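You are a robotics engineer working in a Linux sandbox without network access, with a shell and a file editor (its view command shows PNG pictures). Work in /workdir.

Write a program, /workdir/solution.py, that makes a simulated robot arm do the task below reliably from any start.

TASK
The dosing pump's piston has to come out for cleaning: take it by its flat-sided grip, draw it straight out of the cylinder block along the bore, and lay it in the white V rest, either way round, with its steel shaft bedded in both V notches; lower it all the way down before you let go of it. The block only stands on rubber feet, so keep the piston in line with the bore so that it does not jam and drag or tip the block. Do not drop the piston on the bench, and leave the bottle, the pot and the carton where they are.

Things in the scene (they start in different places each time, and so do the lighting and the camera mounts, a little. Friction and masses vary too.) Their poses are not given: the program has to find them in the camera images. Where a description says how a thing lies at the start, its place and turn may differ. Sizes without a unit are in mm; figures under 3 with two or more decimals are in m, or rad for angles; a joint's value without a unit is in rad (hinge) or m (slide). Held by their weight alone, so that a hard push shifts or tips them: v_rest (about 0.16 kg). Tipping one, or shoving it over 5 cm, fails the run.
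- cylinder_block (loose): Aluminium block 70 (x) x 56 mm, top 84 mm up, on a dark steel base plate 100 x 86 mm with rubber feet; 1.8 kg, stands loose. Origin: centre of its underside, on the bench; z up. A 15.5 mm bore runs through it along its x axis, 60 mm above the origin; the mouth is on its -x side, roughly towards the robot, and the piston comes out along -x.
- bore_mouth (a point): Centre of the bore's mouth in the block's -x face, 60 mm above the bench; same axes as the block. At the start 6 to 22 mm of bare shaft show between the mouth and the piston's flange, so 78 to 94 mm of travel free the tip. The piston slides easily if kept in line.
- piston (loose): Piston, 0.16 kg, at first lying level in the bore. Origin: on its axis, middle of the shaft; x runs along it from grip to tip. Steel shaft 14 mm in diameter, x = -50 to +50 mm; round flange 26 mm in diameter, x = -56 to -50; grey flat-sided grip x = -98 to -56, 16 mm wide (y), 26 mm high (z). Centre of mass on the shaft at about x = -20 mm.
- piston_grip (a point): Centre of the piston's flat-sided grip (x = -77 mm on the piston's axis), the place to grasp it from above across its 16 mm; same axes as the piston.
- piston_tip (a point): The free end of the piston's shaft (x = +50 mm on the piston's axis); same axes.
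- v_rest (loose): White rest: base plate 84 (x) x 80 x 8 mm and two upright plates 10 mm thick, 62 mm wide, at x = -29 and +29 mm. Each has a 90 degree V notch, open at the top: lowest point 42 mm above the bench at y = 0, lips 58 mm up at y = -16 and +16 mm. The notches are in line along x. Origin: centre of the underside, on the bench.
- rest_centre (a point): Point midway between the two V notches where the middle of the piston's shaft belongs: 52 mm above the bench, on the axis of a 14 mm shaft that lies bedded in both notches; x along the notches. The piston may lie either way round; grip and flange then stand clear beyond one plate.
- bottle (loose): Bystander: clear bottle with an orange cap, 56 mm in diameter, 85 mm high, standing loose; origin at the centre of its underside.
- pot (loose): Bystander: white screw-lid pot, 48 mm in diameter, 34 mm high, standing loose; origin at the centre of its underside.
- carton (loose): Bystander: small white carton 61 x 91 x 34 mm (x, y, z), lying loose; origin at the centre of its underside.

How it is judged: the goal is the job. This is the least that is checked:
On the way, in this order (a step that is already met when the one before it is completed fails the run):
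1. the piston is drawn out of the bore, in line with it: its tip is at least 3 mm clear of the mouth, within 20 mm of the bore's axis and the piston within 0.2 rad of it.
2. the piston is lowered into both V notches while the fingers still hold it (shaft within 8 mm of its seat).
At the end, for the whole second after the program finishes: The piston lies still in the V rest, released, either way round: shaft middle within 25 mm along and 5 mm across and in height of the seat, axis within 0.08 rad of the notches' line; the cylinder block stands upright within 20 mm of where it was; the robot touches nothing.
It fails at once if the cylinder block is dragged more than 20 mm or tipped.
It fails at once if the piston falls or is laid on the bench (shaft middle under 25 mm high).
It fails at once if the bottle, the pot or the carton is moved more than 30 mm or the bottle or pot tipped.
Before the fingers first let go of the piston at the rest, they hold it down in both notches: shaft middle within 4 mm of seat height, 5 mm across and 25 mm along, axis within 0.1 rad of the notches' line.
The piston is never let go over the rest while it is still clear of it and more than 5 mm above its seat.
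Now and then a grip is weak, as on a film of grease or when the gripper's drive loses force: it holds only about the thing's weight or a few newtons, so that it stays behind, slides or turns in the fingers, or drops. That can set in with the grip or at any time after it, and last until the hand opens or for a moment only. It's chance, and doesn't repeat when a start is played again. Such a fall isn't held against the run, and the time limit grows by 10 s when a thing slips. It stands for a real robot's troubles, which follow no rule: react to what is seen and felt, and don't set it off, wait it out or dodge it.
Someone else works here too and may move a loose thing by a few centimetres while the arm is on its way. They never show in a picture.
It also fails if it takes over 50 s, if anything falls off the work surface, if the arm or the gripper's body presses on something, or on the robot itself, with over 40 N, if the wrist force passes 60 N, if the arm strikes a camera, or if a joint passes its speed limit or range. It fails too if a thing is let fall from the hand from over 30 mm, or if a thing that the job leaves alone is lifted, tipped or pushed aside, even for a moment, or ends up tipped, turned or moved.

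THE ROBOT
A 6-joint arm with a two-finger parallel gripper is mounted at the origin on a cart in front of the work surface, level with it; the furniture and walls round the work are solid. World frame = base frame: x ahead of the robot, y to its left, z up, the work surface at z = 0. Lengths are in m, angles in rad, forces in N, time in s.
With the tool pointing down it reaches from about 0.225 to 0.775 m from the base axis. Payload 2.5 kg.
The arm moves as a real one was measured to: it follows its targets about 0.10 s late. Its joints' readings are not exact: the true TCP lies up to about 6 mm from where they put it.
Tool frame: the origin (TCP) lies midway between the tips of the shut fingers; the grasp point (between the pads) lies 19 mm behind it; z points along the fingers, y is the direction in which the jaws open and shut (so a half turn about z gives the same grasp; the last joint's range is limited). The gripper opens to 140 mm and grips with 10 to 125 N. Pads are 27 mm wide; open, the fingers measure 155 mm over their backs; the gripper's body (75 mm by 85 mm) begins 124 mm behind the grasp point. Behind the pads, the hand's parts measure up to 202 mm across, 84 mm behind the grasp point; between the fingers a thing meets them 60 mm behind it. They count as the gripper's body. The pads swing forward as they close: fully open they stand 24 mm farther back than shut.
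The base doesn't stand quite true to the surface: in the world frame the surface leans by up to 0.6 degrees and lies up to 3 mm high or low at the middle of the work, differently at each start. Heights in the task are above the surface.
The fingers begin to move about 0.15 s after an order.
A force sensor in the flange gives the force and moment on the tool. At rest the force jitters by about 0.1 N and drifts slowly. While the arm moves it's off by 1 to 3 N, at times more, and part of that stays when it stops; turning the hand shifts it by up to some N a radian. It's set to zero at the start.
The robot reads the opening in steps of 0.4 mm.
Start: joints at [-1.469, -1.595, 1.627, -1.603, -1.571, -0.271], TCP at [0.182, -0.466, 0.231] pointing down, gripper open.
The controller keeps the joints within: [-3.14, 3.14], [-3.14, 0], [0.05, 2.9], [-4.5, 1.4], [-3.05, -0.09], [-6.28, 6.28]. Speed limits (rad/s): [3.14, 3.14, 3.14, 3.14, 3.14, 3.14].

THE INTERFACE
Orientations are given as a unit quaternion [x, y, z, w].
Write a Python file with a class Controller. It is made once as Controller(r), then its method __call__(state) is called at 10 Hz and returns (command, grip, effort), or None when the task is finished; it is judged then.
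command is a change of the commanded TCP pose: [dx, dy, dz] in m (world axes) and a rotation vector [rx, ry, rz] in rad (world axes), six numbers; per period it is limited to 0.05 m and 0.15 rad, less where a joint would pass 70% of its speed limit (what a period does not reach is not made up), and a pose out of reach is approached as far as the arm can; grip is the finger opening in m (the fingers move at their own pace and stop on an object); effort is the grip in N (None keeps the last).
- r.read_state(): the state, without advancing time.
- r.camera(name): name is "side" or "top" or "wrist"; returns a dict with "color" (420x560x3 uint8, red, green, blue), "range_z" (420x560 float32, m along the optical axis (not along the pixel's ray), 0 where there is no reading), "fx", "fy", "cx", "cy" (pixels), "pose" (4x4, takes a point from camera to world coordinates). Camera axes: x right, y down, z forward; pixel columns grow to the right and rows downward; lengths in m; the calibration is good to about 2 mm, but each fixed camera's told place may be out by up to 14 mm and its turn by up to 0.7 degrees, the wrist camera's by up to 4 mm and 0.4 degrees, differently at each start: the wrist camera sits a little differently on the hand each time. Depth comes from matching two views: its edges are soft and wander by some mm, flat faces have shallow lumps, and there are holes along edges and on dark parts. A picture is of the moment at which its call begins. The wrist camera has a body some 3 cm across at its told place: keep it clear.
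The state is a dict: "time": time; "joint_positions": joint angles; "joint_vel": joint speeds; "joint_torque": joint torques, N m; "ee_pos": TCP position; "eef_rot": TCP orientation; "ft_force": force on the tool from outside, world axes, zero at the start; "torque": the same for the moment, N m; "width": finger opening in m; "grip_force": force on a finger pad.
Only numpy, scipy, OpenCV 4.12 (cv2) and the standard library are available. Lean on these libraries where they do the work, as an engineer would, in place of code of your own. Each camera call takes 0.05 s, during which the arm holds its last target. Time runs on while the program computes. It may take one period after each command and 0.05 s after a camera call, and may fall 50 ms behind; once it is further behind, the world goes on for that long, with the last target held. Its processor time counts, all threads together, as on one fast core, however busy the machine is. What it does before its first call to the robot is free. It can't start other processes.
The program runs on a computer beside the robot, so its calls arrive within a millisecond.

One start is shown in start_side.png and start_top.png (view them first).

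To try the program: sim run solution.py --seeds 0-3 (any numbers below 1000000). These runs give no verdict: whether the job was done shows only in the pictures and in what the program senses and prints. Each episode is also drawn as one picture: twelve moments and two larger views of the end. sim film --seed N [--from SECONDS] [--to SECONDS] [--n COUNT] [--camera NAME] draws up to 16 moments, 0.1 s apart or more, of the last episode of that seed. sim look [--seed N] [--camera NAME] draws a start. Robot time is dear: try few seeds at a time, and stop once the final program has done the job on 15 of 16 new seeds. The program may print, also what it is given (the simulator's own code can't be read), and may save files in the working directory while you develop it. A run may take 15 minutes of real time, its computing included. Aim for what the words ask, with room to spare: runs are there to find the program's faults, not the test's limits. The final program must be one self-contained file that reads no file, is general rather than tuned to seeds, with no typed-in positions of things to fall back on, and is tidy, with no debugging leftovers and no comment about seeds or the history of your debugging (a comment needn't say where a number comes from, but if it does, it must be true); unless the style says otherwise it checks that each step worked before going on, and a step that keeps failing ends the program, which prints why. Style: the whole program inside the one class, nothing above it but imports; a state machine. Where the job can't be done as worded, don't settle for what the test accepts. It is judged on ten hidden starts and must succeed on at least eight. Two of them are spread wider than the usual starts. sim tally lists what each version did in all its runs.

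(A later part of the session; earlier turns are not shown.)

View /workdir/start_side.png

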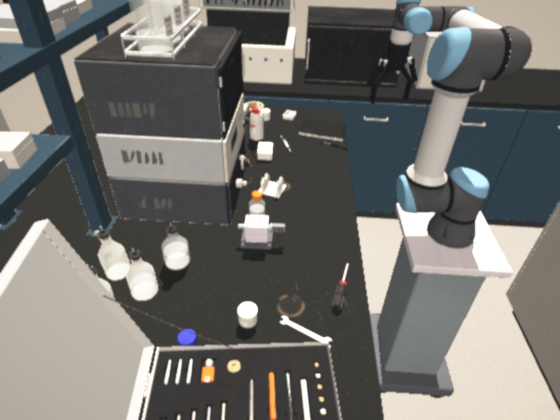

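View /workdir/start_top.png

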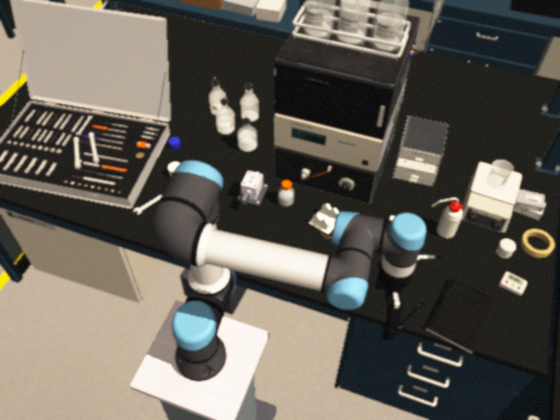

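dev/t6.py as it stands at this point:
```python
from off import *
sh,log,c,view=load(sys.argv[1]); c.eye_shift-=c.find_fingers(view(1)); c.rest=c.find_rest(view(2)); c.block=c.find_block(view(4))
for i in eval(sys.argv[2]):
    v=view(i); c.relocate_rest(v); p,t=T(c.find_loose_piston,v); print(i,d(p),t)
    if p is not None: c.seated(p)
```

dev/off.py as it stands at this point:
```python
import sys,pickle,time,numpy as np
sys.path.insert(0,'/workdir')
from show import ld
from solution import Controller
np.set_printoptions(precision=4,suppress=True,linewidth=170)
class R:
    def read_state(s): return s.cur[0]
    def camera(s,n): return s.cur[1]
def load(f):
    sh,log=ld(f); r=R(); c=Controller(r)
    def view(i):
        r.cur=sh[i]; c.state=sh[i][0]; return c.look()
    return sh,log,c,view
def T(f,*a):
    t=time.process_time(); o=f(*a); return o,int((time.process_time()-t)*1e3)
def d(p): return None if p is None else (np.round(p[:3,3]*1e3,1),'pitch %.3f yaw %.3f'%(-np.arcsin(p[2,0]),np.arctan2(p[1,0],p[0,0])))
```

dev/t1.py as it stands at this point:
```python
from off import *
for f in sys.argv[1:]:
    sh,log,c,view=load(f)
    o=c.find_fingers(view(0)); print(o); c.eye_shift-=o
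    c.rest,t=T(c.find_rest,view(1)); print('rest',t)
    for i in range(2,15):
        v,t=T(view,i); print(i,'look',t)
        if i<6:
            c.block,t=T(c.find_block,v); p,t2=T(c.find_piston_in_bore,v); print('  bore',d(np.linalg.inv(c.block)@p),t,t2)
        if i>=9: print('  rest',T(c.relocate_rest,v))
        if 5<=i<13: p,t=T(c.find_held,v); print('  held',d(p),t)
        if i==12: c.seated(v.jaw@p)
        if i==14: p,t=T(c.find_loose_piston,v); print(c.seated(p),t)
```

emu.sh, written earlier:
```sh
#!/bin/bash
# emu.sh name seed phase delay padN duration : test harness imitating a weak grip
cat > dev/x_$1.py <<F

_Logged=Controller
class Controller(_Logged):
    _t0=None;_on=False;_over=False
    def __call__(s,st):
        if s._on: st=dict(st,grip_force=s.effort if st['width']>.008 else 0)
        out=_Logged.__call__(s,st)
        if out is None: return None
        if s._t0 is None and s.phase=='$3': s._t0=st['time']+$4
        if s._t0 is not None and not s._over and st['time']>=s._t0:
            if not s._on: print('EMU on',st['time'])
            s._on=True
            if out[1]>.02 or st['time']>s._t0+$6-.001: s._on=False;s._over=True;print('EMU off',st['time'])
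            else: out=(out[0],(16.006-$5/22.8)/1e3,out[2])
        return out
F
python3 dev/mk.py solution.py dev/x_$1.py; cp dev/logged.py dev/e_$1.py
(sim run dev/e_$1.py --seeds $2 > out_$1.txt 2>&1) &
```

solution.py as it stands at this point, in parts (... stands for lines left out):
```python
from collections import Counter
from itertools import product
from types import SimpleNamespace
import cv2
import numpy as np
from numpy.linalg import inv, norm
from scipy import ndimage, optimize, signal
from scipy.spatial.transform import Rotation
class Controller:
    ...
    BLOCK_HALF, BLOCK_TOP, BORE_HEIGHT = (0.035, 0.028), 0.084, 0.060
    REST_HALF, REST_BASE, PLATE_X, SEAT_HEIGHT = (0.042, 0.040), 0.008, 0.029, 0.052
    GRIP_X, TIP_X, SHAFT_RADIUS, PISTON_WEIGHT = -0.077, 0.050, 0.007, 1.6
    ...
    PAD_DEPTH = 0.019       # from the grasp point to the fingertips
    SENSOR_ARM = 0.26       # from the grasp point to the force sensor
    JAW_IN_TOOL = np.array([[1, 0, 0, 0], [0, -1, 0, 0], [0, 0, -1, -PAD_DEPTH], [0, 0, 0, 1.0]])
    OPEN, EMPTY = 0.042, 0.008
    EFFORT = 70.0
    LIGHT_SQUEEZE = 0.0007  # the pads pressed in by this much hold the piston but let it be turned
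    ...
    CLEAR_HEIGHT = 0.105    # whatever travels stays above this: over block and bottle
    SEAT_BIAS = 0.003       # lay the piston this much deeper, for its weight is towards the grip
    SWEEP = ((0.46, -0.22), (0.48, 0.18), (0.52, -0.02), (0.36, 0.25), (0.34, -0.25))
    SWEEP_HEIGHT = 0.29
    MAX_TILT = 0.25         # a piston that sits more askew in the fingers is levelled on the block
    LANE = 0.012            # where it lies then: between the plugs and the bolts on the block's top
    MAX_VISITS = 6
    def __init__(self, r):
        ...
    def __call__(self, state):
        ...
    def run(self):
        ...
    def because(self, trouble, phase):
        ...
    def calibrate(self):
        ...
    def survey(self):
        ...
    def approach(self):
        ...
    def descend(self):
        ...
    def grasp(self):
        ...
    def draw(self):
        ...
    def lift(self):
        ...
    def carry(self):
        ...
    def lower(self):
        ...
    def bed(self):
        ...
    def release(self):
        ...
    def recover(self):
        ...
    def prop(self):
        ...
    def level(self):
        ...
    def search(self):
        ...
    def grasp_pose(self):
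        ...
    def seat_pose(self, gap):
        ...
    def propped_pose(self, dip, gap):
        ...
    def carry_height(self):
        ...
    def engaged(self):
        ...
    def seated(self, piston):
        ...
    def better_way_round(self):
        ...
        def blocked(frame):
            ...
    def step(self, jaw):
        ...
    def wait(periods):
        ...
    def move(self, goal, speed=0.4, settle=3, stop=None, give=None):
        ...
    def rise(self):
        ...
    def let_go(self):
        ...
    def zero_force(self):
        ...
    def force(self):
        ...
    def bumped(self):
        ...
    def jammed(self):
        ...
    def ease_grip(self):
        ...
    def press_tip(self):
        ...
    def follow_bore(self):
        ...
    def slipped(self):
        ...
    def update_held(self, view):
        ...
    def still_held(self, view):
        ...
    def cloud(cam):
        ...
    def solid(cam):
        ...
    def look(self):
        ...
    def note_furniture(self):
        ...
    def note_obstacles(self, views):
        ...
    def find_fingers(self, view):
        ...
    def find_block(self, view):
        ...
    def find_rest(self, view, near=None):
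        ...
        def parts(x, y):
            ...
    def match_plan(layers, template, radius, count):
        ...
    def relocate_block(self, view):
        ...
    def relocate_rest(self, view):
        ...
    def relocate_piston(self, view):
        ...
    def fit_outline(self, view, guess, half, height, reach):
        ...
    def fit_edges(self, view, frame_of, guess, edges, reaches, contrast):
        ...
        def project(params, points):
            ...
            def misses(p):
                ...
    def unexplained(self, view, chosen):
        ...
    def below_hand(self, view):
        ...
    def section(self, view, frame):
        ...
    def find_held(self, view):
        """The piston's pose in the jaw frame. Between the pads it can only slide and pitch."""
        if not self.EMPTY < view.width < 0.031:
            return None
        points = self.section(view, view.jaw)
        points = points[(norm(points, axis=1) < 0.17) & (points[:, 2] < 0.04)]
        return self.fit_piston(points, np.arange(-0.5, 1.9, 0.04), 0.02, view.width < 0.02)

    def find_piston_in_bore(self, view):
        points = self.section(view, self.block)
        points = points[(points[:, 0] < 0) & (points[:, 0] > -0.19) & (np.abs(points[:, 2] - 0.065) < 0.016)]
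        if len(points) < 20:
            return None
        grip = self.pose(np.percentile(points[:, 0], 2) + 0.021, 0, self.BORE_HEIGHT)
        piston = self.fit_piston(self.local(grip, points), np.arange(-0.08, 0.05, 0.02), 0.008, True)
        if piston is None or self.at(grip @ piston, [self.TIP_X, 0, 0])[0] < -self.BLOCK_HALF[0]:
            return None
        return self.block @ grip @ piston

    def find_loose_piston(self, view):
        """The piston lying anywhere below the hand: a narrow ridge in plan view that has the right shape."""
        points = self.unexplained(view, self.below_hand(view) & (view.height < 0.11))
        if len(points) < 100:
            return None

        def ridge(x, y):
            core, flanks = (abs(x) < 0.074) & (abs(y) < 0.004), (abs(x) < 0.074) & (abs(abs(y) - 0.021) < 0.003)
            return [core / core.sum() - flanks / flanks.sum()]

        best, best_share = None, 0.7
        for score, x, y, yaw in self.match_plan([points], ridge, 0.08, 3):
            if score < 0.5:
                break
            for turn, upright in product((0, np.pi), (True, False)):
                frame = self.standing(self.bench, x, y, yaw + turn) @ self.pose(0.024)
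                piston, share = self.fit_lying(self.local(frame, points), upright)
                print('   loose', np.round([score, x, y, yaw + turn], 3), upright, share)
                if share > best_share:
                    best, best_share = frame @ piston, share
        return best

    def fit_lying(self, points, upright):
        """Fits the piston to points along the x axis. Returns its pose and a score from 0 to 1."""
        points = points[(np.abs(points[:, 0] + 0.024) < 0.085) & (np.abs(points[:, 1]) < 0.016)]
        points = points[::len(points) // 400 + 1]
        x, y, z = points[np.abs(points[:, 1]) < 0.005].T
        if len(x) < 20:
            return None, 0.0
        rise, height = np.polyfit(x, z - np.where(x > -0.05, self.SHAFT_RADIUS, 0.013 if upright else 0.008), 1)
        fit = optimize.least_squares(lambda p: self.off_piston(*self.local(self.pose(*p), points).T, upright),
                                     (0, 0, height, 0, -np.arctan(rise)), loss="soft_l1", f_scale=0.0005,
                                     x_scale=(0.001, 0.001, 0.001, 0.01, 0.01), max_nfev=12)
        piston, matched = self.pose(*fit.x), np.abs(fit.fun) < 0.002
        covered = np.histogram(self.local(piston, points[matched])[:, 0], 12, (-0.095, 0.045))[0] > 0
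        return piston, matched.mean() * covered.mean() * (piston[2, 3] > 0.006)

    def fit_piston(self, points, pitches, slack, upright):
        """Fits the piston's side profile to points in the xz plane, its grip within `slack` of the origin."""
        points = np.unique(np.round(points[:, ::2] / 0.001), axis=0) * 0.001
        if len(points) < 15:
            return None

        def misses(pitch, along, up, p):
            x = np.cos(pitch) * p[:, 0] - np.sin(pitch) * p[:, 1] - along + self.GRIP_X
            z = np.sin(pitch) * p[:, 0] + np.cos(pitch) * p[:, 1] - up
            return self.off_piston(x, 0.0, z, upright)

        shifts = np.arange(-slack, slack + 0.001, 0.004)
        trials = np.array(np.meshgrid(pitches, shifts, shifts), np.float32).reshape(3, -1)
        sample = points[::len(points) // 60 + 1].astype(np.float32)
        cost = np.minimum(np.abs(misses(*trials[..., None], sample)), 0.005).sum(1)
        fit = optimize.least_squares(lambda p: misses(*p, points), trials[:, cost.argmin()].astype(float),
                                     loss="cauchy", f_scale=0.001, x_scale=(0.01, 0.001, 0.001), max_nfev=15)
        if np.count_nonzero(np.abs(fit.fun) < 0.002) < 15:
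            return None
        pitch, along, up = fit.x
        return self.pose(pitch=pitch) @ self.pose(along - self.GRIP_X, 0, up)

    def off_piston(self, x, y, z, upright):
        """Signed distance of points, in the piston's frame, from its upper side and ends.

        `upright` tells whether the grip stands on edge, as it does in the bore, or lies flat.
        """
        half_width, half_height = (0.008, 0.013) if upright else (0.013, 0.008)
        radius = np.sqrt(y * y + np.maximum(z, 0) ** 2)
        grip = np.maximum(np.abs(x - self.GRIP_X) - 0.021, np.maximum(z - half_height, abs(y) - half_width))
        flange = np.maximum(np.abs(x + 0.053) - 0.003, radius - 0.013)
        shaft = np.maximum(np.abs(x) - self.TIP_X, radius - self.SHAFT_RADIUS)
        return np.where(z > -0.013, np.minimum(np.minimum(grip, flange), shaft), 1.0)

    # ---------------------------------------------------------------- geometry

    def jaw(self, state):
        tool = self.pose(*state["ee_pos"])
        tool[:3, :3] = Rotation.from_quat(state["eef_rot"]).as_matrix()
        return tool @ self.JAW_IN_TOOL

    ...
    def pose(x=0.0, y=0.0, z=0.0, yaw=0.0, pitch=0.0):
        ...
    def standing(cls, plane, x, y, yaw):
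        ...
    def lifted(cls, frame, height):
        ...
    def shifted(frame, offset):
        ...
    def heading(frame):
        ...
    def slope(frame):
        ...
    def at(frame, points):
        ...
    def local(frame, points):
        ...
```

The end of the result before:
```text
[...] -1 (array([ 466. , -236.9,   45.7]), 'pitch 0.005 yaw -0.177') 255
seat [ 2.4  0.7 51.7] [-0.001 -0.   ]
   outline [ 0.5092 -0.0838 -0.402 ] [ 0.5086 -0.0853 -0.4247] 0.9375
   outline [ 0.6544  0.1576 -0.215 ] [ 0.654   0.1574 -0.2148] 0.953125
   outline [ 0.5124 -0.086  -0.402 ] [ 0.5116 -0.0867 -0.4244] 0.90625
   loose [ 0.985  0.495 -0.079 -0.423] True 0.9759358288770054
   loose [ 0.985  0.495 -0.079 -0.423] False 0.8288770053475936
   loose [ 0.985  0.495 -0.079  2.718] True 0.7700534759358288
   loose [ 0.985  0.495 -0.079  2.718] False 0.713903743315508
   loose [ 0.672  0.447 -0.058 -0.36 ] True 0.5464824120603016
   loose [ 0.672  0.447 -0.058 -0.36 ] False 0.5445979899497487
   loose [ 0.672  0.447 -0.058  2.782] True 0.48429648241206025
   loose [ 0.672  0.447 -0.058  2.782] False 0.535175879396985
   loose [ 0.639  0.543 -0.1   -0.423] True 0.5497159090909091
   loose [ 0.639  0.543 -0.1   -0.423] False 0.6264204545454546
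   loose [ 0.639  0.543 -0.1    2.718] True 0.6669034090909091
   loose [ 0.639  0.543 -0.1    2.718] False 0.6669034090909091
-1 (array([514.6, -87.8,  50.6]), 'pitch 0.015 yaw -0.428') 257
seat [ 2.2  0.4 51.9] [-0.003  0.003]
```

```bash
cd /workdir; python3 - <<'E'
s=open('solution.py').read()
def rep(a,b):
    global s
    assert s.count(a)==1,a
    s=s.replace(a,b)
def between(a,b,new):
    global s
    i=s.index(a); j=s.index(b,i); s=s[:i]+new+s[j:]
between("    def off_piston(self","    # ---------------------------------------------------------------- geometry",'''    def off_piston(self, x, y, z, roll):
        """Signed distance of points, in the piston's frame, from its upper side and ends.

        `roll` is the grip's turn about the axis: 0 when it stands on edge, as it does in the bore.
        """
        cos, sin = float(np.cos(roll)), float(np.sin(roll))
        z, below = np.maximum(z, 0), z < -0.013
        radius = np.sqrt(y * y + z * z)
        sides = np.maximum(abs(cos * y + sin * z) - 0.008, abs(cos * z - sin * y) - 0.013)
        grip = np.maximum(abs(x - self.GRIP_X) - 0.021, sides)
        flange = np.maximum(abs(x + 0.053) - 0.003, radius - 0.013)
        shaft = np.maximum(abs(x) - self.TIP_X, radius - self.SHAFT_RADIUS)
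        return np.where(below, 0.02, np.minimum(np.minimum(grip, flange), shaft))

''')
rep("def fit_piston(self, points, pitches, slack, upright)","def fit_piston(self, points, pitches, slack, roll=0.0)")
rep("self.off_piston(x, 0.0, z, upright)","self.off_piston(x, 0.0, z, roll)")
rep("0.02, view.width < 0.02)","0.02, 0.0 if view.width < 0.02 else np.pi / 2)")
rep("0.008, True)","0.008)")
rep("for turn, upright in product((0, np.pi), (True, False)):","for turn, roll in product((0, np.pi), (0.0, -1.3, 1.3)):")
rep("""self.fit_lying(self.local(frame, points), upright)
                print('   loose', np.round([score, x, y, yaw + turn], 3), upright, share)
                if share > best_share:
                    best, best_share = frame @ piston, share
""","""self.fit_lying(self.local(frame, points), roll)
                print('   loose', np.round([score, x, y, yaw + turn], 3), roll, share)
                if score * share > best_score:
                    best, best_score = frame @ piston, score * share
""")
rep("best, best_share = None, 0.7","best, best_score = None, 0.6")
rep("if score < 0.5:\n                break","if score <= best_score:\n                break")
rep("def fit_lying(self, points, upright)","def fit_lying(self, points, roll)")
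rep("0.013 if upright else 0.008), 1)","0.009 if roll else 0.013), 1)")
rep("""self.local(self.pose(*p), points).T, upright),
                                     (0, 0, height, 0, -np.arctan(rise)), loss="soft_l1", f_scale=0.0005,
                                     x_scale=(0.001, 0.001, 0.001, 0.01, 0.01), max_nfev=12)
        piston, matched = self.pose(*fit.x),""","""self.local(self.pose(*p[:5]), points).T, p[5]),
                                     (0, 0, height, 0, -np.arctan(rise), roll), loss="soft_l1", f_scale=0.0005,
                                     x_scale=(0.001, 0.001, 0.001, 0.01, 0.01, 0.1), max_nfev=12)
        piston, matched = self.pose(*fit.x[:5]),""")
rep("""        points = self.unexplained(view, self.below_hand(view) & (view.height < 0.11))
""","""        bright = view.gray.take(view.pixels) > np.median(view.gray[::4, ::4])
        points = self.unexplained(view, bright & self.below_hand(view) & (view.height < 0.11))
""")
open('solution.py','w').write(s)
E
export OMP_NUM_THREADS=1; python3 dev/t6.py data/r24566_2041.pkl 'range(20,28)' | grep -v outline | awk '!/loose/ || $NF>0.55'; for f in data/r24571_2034.pkl data/r232[78]*.pkl data/r23696*.pkl; do python3 dev/t6.py $f '[-1]' | grep -v outline| awk '!/loose/ || $NF>0.85'; done
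cat > dev/t7.py <<'E'
from off import *
for f in sys.argv[1:]:
    sh,log,c,view=load(f); c.eye_shift-=c.find_fingers(view(1)); o=[]
    for i in (4,5,6,-1):
        v=view(i); q=c.local(v.jaw,v.points); m=(abs(q[:,1])<.005)&(abs(q[:,0])<.018)&(v.height>.055)&(v.height<.08)
        if m.any(): o.append(np.percentile(v.gray.take(v.pixels)[m],10)/np.median(v.gray[::4,::4]))
    print(f,np.round(o,2))
E
python3 dev/t7.py data/r2[34]???_????.pkl; python3 dev/t1.py data/r22590*.pkl | grep -e held -e bore
```

```text
   loose [0.985 0.366 0.271 1.362] 0.0 0.6022099447513812
   loose [0.985 0.366 0.271 1.362] -1.3 0.6022099447513812
   loose [0.985 0.366 0.271 1.362] 1.3 0.6022099447513812
   loose [0.985 0.366 0.271 4.503] -1.3 0.6961325966850829
   loose [0.985 0.366 0.271 4.503] 1.3 0.6961325966850829
   loose [0.794 0.378 0.319 1.362] -1.3 0.554718875502008
   loose [0.794 0.378 0.319 1.362] 1.3 0.554718875502008
20 (array([367.6, 248. ,  16.8]), 'pitch -0.026 yaw -1.724') 248
seat [ 35.3 567.4  14.1] [-0.877  0.039]
   loose [0.977 0.365 0.264 1.362] 1.3 0.5769230769230769
   loose [0.977 0.365 0.264 4.503] -1.3 0.6620879120879121
   loose [0.977 0.365 0.264 4.503] 1.3 0.6565934065934066
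21 (array([366. , 240.6,  16.2]), 'pitch -0.021 yaw -1.727') 251
seat [ 31.2 561.   13.5] [-0.876  0.034]
22 None 225
   loose [ 0.96   0.535 -0.031  0.66 ] 0.0 0.8472222222222222
   loose [ 0.96   0.535 -0.031  0.66 ] -1.3 0.9
   loose [ 0.96   0.535 -0.031  0.66 ] 1.3 0.8972222222222223
   loose [ 0.96   0.535 -0.031  3.802] 0.0 0.5833333333333334
   loose [ 0.96   0.535 -0.031  3.802] -1.3 0.6361111111111111
   loose [ 0.96   0.535 -0.031  3.802] 1.3 0.6361111111111111
23 (array([556.9, -19.1,   5.2]), 'pitch 0.067 yaw 0.631') 132
seat [121.6 253.4   9.4] [ 0.284 -0.066]
   loose [ 0.872  0.532 -0.038  0.66 ] 0.0 0.7979002624671916
   loose [ 0.872  0.532 -0.038  0.66 ] -1.3 0.9422572178477691
   loose [ 0.872  0.532 -0.038  0.66 ] 1.3 0.9422572178477691
   loose [ 0.872  0.532 -0.038  3.802] 0.0 0.6299212598425197
   loose [ 0.872  0.532 -0.038  3.802] -1.3 0.6640419947506562
   loose [ 0.872  0.532 -0.038  3.802] 1.3 0.6272965879265092
24 (array([556.2, -21.9,   4.4]), 'pitch 0.064 yaw 0.643') 121
seat [119.9 251.    8.7] [ 0.296 -0.063]
   loose [ 0.895  0.535 -0.037  0.66 ] 0.0 0.7816711590296496
   loose [ 0.895  0.535 -0.037  0.66 ] -1.3 0.9110512129380054
   loose [ 0.895  0.535 -0.037  0.66 ] 1.3 0.9110512129380054
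   loose [ 0.895  0.535 -0.037  3.802] 0.0 0.6199460916442049
   loose [ 0.895  0.535 -0.037  3.802] -1.3 0.5983827493261455
   loose [ 0.895  0.535 -0.037  3.802] 1.3 0.6118598382749326
25 (array([556.4, -20.6,   3.7]), 'pitch 0.067 yaw 0.641') 139
seat [120.3 251.6   9.2] [ 0.289 -0.065]
   loose [ 0.96   0.536 -0.033  0.66 ] 0.0 0.7642276422764228
   loose [ 0.96   0.536 -0.033  0.66 ] -1.3 0.9539295392953929
   loose [ 0.96   0.536 -0.033  0.66 ] 1.3 0.9539295392953929
   loose [ 0.96   0.536 -0.033  3.802] 0.0 0.5880758807588076
   loose [ 0.96   0.536 -0.033  3.802] -1.3 0.5772357723577236
   loose [ 0.96   0.536 -0.033  3.802] 1.3 0.5745257452574526
26 (array([557.4, -18.5,   3.6]), 'pitch 0.063 yaw 0.635') 160
seat [120.7 250.7   9.3] [ 0.285 -0.062]
27 None 130
   loose [ 0.977  0.445 -0.233 -0.168] 0.0 0.9806094182825484
   loose [ 0.977  0.445 -0.233 -0.168] -1.3 0.9750692520775623
   loose [ 0.977  0.445 -0.233 -0.168] 1.3 0.8836565096952909
-1 (array([ 465.4, -236.8,   45.7]), 'pitch 0.005 yaw -0.177') 110
seat [ 1.8  0.7 51.7] [-0.001 -0.   ]
   loose [ 0.977  0.582 -0.109 -0.168] 0.0 0.9694656488549618
   loose [ 0.977  0.582 -0.109 -0.168] -1.3 0.9669211195928753
   loose [ 0.977  0.582 -0.109 -0.168] 1.3 0.9720101781170484
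-1 (array([ 606.1, -112.2,   45.9]), 'pitch -0.003 yaw -0.184') 119
seat [ 3.1  0.1 51.3] [0.001 0.003]
   loose [ 1.     0.529 -0.055  0.405] 0.0 0.9782608695652174
   loose [ 1.     0.529 -0.055  0.405] -1.3 0.9619565217391305
   loose [ 1.     0.529 -0.055  0.405] 1.3 0.9782608695652174
-1 (array([550.8, -46.2,  46.2]), 'pitch 0.008 yaw 0.437') 112
seat [ 3.8  0.3 51.7] [0.009 0.003]
   loose [ 0.985  0.493 -0.079 -0.423] 0.0 0.9838274932614556
   loose [ 0.985  0.493 -0.079 -0.423] -1.3 0.9838274932614556
   loose [ 0.985  0.493 -0.079 -0.423] 1.3 0.9838274932614556
-1 (array([514.8, -87.6,  50.6]), 'pitch 0.015 yaw -0.434') 112
seat [ 2.3  0.7 51.9] [-0.01   0.003]
   loose [ 0.985  0.565 -0.262  0.342] 0.0 0.9664948453608248
   loose [ 0.985  0.565 -0.262  0.342] -1.3 0.9664948453608248
   loose [ 0.985  0.565 -0.262  0.342] 1.3 0.9664948453608248
-1 (array([ 589. , -254.8,   43.6]), 'pitch -0.001 yaw 0.321') 122
seat [ 3.3  0.2 51.2] [-0.001 -0.001]
   loose [ 1.     0.522 -0.252  0.023] 0.0 0.9806094182825484
   loose [ 1.     0.522 -0.252  0.023] -1.3 0.9750692520775623
   loose [ 1.     0.522 -0.252  0.023] 1.3 0.9806094182825484
-1 (array([ 545.4, -251.9,   48.1]), 'pitch 0.008 yaw 0.015') 241
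seat [ 2.6  0.2 51.4] [ 0.012 -0.003]
data/r23279_1348.pkl [1.39 1.76 1.76 1.66]
data/r23284_1351.pkl [1.89 1.89 1.89 1.79]
data/r23287_1353.pkl [2.64 2.52 2.52 2.41]
data/r23288_1349.pkl [2.02 1.98 1.95 2.46]
data/r23696_1666.pkl [2.38 2.35 2.33 3.56]
data/r24415_1897.pkl [1.95 2.02 1.86]
data/r24566_2041.pkl [2.3  2.32 2.32]
data/r24571_2034.pkl [1.5  1.45 1.45 1.34]
data/r24613_2038.pkl [2.17 2.17 2.17 2.28]
  bore (array([ 3.9,  0. , 57.7]), 'pitch 0.012 yaw -0.000') 19 5
  bore (array([ 3.5, -0. , 60. ]), 'pitch 0.000 yaw -0.000') 17 4
  bore (array([ 2.1, -0. , 58.8]), 'pitch 0.004 yaw -0.000') 20 7
  bore (array([ 1.9,  0. , 59. ]), 'pitch -0.000 yaw 0.000') 19 6
  held (array([75.3,  0. , -3. ]), 'pitch -0.002 yaw 0.000') 19
  held (array([75.7,  0. , -3.6]), 'pitch 0.005 yaw 0.000') 16
  held (array([75.9,  0. , -3.6]), 'pitch 0.004 yaw 0.000') 19
  held (array([76. ,  0. , -3.5]), 'pitch 0.002 yaw 0.000') 19
  held (array([75.7,  0. , -3.5]), 'pitch 0.004 yaw 0.000') 22
  held (array([75.7,  0. , -3.5]), 'pitch 0.004 yaw 0.000') 21
  held (array([75.9,  0. , -3.5]), 'pitch 0.002 yaw 0.000') 24
  held (array([75.9,  0. , -3.1]), 'pitch -0.003 yaw 0.000') 23
```

```bash
cd /workdir; python3 - <<'E'
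s=open('solution.py').read()
def rep(a,b):
    global s
    assert s.count(a)==1,a
    s=s.replace(a,b)
rep("bright = view.gray.take(view.pixels) > np.median","bright = view.gray.take(view.pixels) > 1.15 * np.median")
rep("if score * share > best_score:","if share > 0.76 and score * share > best_score:")
open('solution.py','w').write(s)
E
python3 dev/t6.py data/r24566_2041.pkl 'range(20,28)' | grep -v -e outline -e loose -e seat;  (source dev/emu.sh B 11 draw 0 1.75 99;  source dev/emu.sh C 10 carry 0.8 -20 99; source dev/emu.sh D 12 draw 0.6 0.25 99; source dev/emu.sh E 13 lower 0.7 1.75 99; wait); for n in B C D E; do echo == $n; grep -v -e '   held' -e outline -e loose out_$n.txt; done
```

```text
20 None 803
21 None 790
22 None 747
23 (array([556.9, -19.3,   5.3]), 'pitch 0.063 yaw 0.635') 244
24 (array([556.1, -21.9,   4.3]), 'pitch 0.068 yaw 0.645') 458
25 (array([556.9, -20.5,   3.9]), 'pitch 0.064 yaw 0.640') 372
26 (array([557.5, -18.4,   3.6]), 'pitch 0.061 yaw 0.632') 341
27 None 525
== B
seed 11: ran (33.67 s, 0.47 s of it while the program computed)
  peaks (forces smoothed over 0.04 s; joint_speed as a share of its limit): {'wrist_N': 3.68, 'joint_speed': 0.32}
  printed:
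       HELD 6.79 grasp [ 0.  -0.4] -0.001 70.2
    EMU on 6.7917
       HELD 9.34 draw [-1.9 -4.6] 0.406 70
    9.3 s, draw: the piston slips
       HELD 10.89 lift [ -9.7 -15.8] 1.495 70
       HELD 12.14 lift [ -9.8 -15.6] 1.49 70
       HELD 13.29 prop [ -9.5 -17.2] 1.489 70
       HELD 14.44 prop [ -9.5 -17.2] 1.488 70
       HELD 17.34 level [ -7.6 -14.3] 1.259 70
    tip [-0.0116  0.0121  0.0845]
       HELD 18.09 level [ -5.4 -14.6] 1.04 70
    tip [-0.0127  0.0121  0.0856]
       HELD 18.84 level [ -3.  -15.1] 0.823 70
    tip [-0.0141  0.0121  0.0861]
       HELD 19.59 level [ -1.1 -15.3] 0.6 70
    tip [-0.0161  0.0121  0.0872]
       HELD 20.14 level [  1.3 -15.9] 0.42 70
    tip [0.001  0.012  0.0876]
       HELD 20.79 level [  1.1 -15.7] 0.235 70
    tip [0.0213 0.0119 0.0888]
       HELD 21.64 level [  2.7 -15.9] 0.047 70
    tip [0.0468 0.012  0.0887]
       HELD 22.19 level [  1.9 -16. ] 0.013 70
    tip [0.0514 0.012  0.0891]
    lying [0.0014 0.012  0.0898] 0.01291893302744127
    EMU off 22.1917
       HELD 23.64 grasp [ 0.1 -1.3] -0.0 69.7
       HELD 24.39 lift [ 0.6 -1.3] 0.003 69.5
       blocked 0 0
       HELD 26.84 carry [ 0.3 -1.3] 0.004 69.5
       blocked 0 0
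       HELD 27.89 lower [ 0.  -1.4] 0.003 69.5
       HELD 28.79 lower [ 0.9 -1.3] 0.005 69.5
       HELD 30.64 bed [ 0.5 -1.1] 0.004 69.7
    seat [ 2.6 -0.2 51.2] [0.001 0.001]
    seat [ 6.6 -0.1 51.3] [0.    0.003]
    The piston lies in the rest.
    saved /workdir/data/r24962_2253.pkl
seed 11 drawn, picture: /workdir/pics/film_20_11.png
1 run
== C
seed 10: ran (28.79 s, 0.69 s of it while the program computed)
  peaks (forces smoothed over 0.04 s; joint_speed as a share of its limit): {'wrist_N': 4.57, 'joint_speed': 0.3}
  printed:
       HELD 8.11 grasp [ 0.6 -0.4] -0.001 70.2
       HELD 11.01 draw [ 0.3 -0.4] 0.005 69.8
       HELD 12.06 lift [ 0.3 -0.5] 0.003 69.8
       blocked 0 0
    EMU on 12.9083
    EMU off 13.4583
    13.6 s, carry: the piston slips
    14.0 s, recover: the piston has dropped
       HELD 18.30 grasp [ 0.4 -8.1] 0.005 68.2
       HELD 19.75 lift [ 1.6 -8. ] 0.017 68.4
       blocked 0 0
       HELD 22.55 carry [ 0.8 -8.1] 0.017 68.5
       blocked 0 0
       HELD 23.45 lower [ 0.9 -8.2] 0.015 68.4
       HELD 24.35 lower [ 0.8 -8.2] 0.014 68.4
       HELD 26.00 bed [ 1.3 -8.2] 0.002 68.8
    seat [ 3.5  0.3 52.1] [-0.001  0.013]
    seat [ 3.   0.5 51.5] [0.014 0.   ]
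    The piston lies in the rest.
    saved /workdir/data/r24953_2257.pkl
seed 10 drawn, picture: /workdir/pics/film_21_10.png
1 run
== D
seed 12: stopped at 20.92 s: the force at the wrist passed 60 N (20.92 s, 0.41 s of it while the program computed)
  peaks (forces smoothed over 0.04 s; joint_speed as a share of its limit): {'wrist_N': 60.16, 'joint_speed': 0.3}
  printed:
       HELD 7.76 grasp [ 0.1 -0.5] -0.004 69.9
    EMU on 8.3583
       HELD 10.31 draw [ -4.8 -25.9] 0.223 70
    10.3 s, draw: the piston slips
    EMU off 10.9583
    11.8 s, lift: the piston slips
    12.2 s, recover: the piston has dropped
    15.5 s, descend: the fingers met something on the way down
    18.2 s, descend: the fingers met something on the way down
seed 12 drawn, picture: /workdir/pics/film_22_12.png
1 run
== E
seed 13: ran (22.34 s, 0.24 s of it while the program computed)
  peaks (forces smoothed over 0.04 s; joint_speed as a share of its limit): {'wrist_N': 3.9, 'joint_speed': 0.3}; upsets: ['v_rest was moved 32 mm at 12.1 s']
  printed:
       HELD 7.79 grasp [ 0.9 -0.3] -0.011 70.0
       HELD 10.59 draw [ 1.1 -0.3] 0.004 69.7
       HELD 11.54 lift [ 1.6 -0.2] 0.004 69.7
       blocked 0 0
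       HELD 13.49 carry [ 1.7 -0.3] 0.005 69.7
       blocked 0 0
    EMU on 14.1917
       HELD 14.64 lower [ 0.  -1.7] 0.22 70
    14.6 s, lower: the piston slips
       HELD 15.09 recover [ 0.  -1.7] 0.22 70
       HELD 16.74 recover [ 0.7 -2. ] 0.032 70
       HELD 19.49 bed [ 0.  -1.6] -0.037 70
    seat [ 3.3 -0.1 53.1] [-0.003  0.041]
    EMU off 19.4917
    seat [ 3.4  0.4 51.7] [-0.001 -0.003]
    The piston lies in the rest.
    saved /workdir/data/r24941_2270.pkl
seed 13 drawn, picture: /workdir/pics/film_23_13.png
1 run
```

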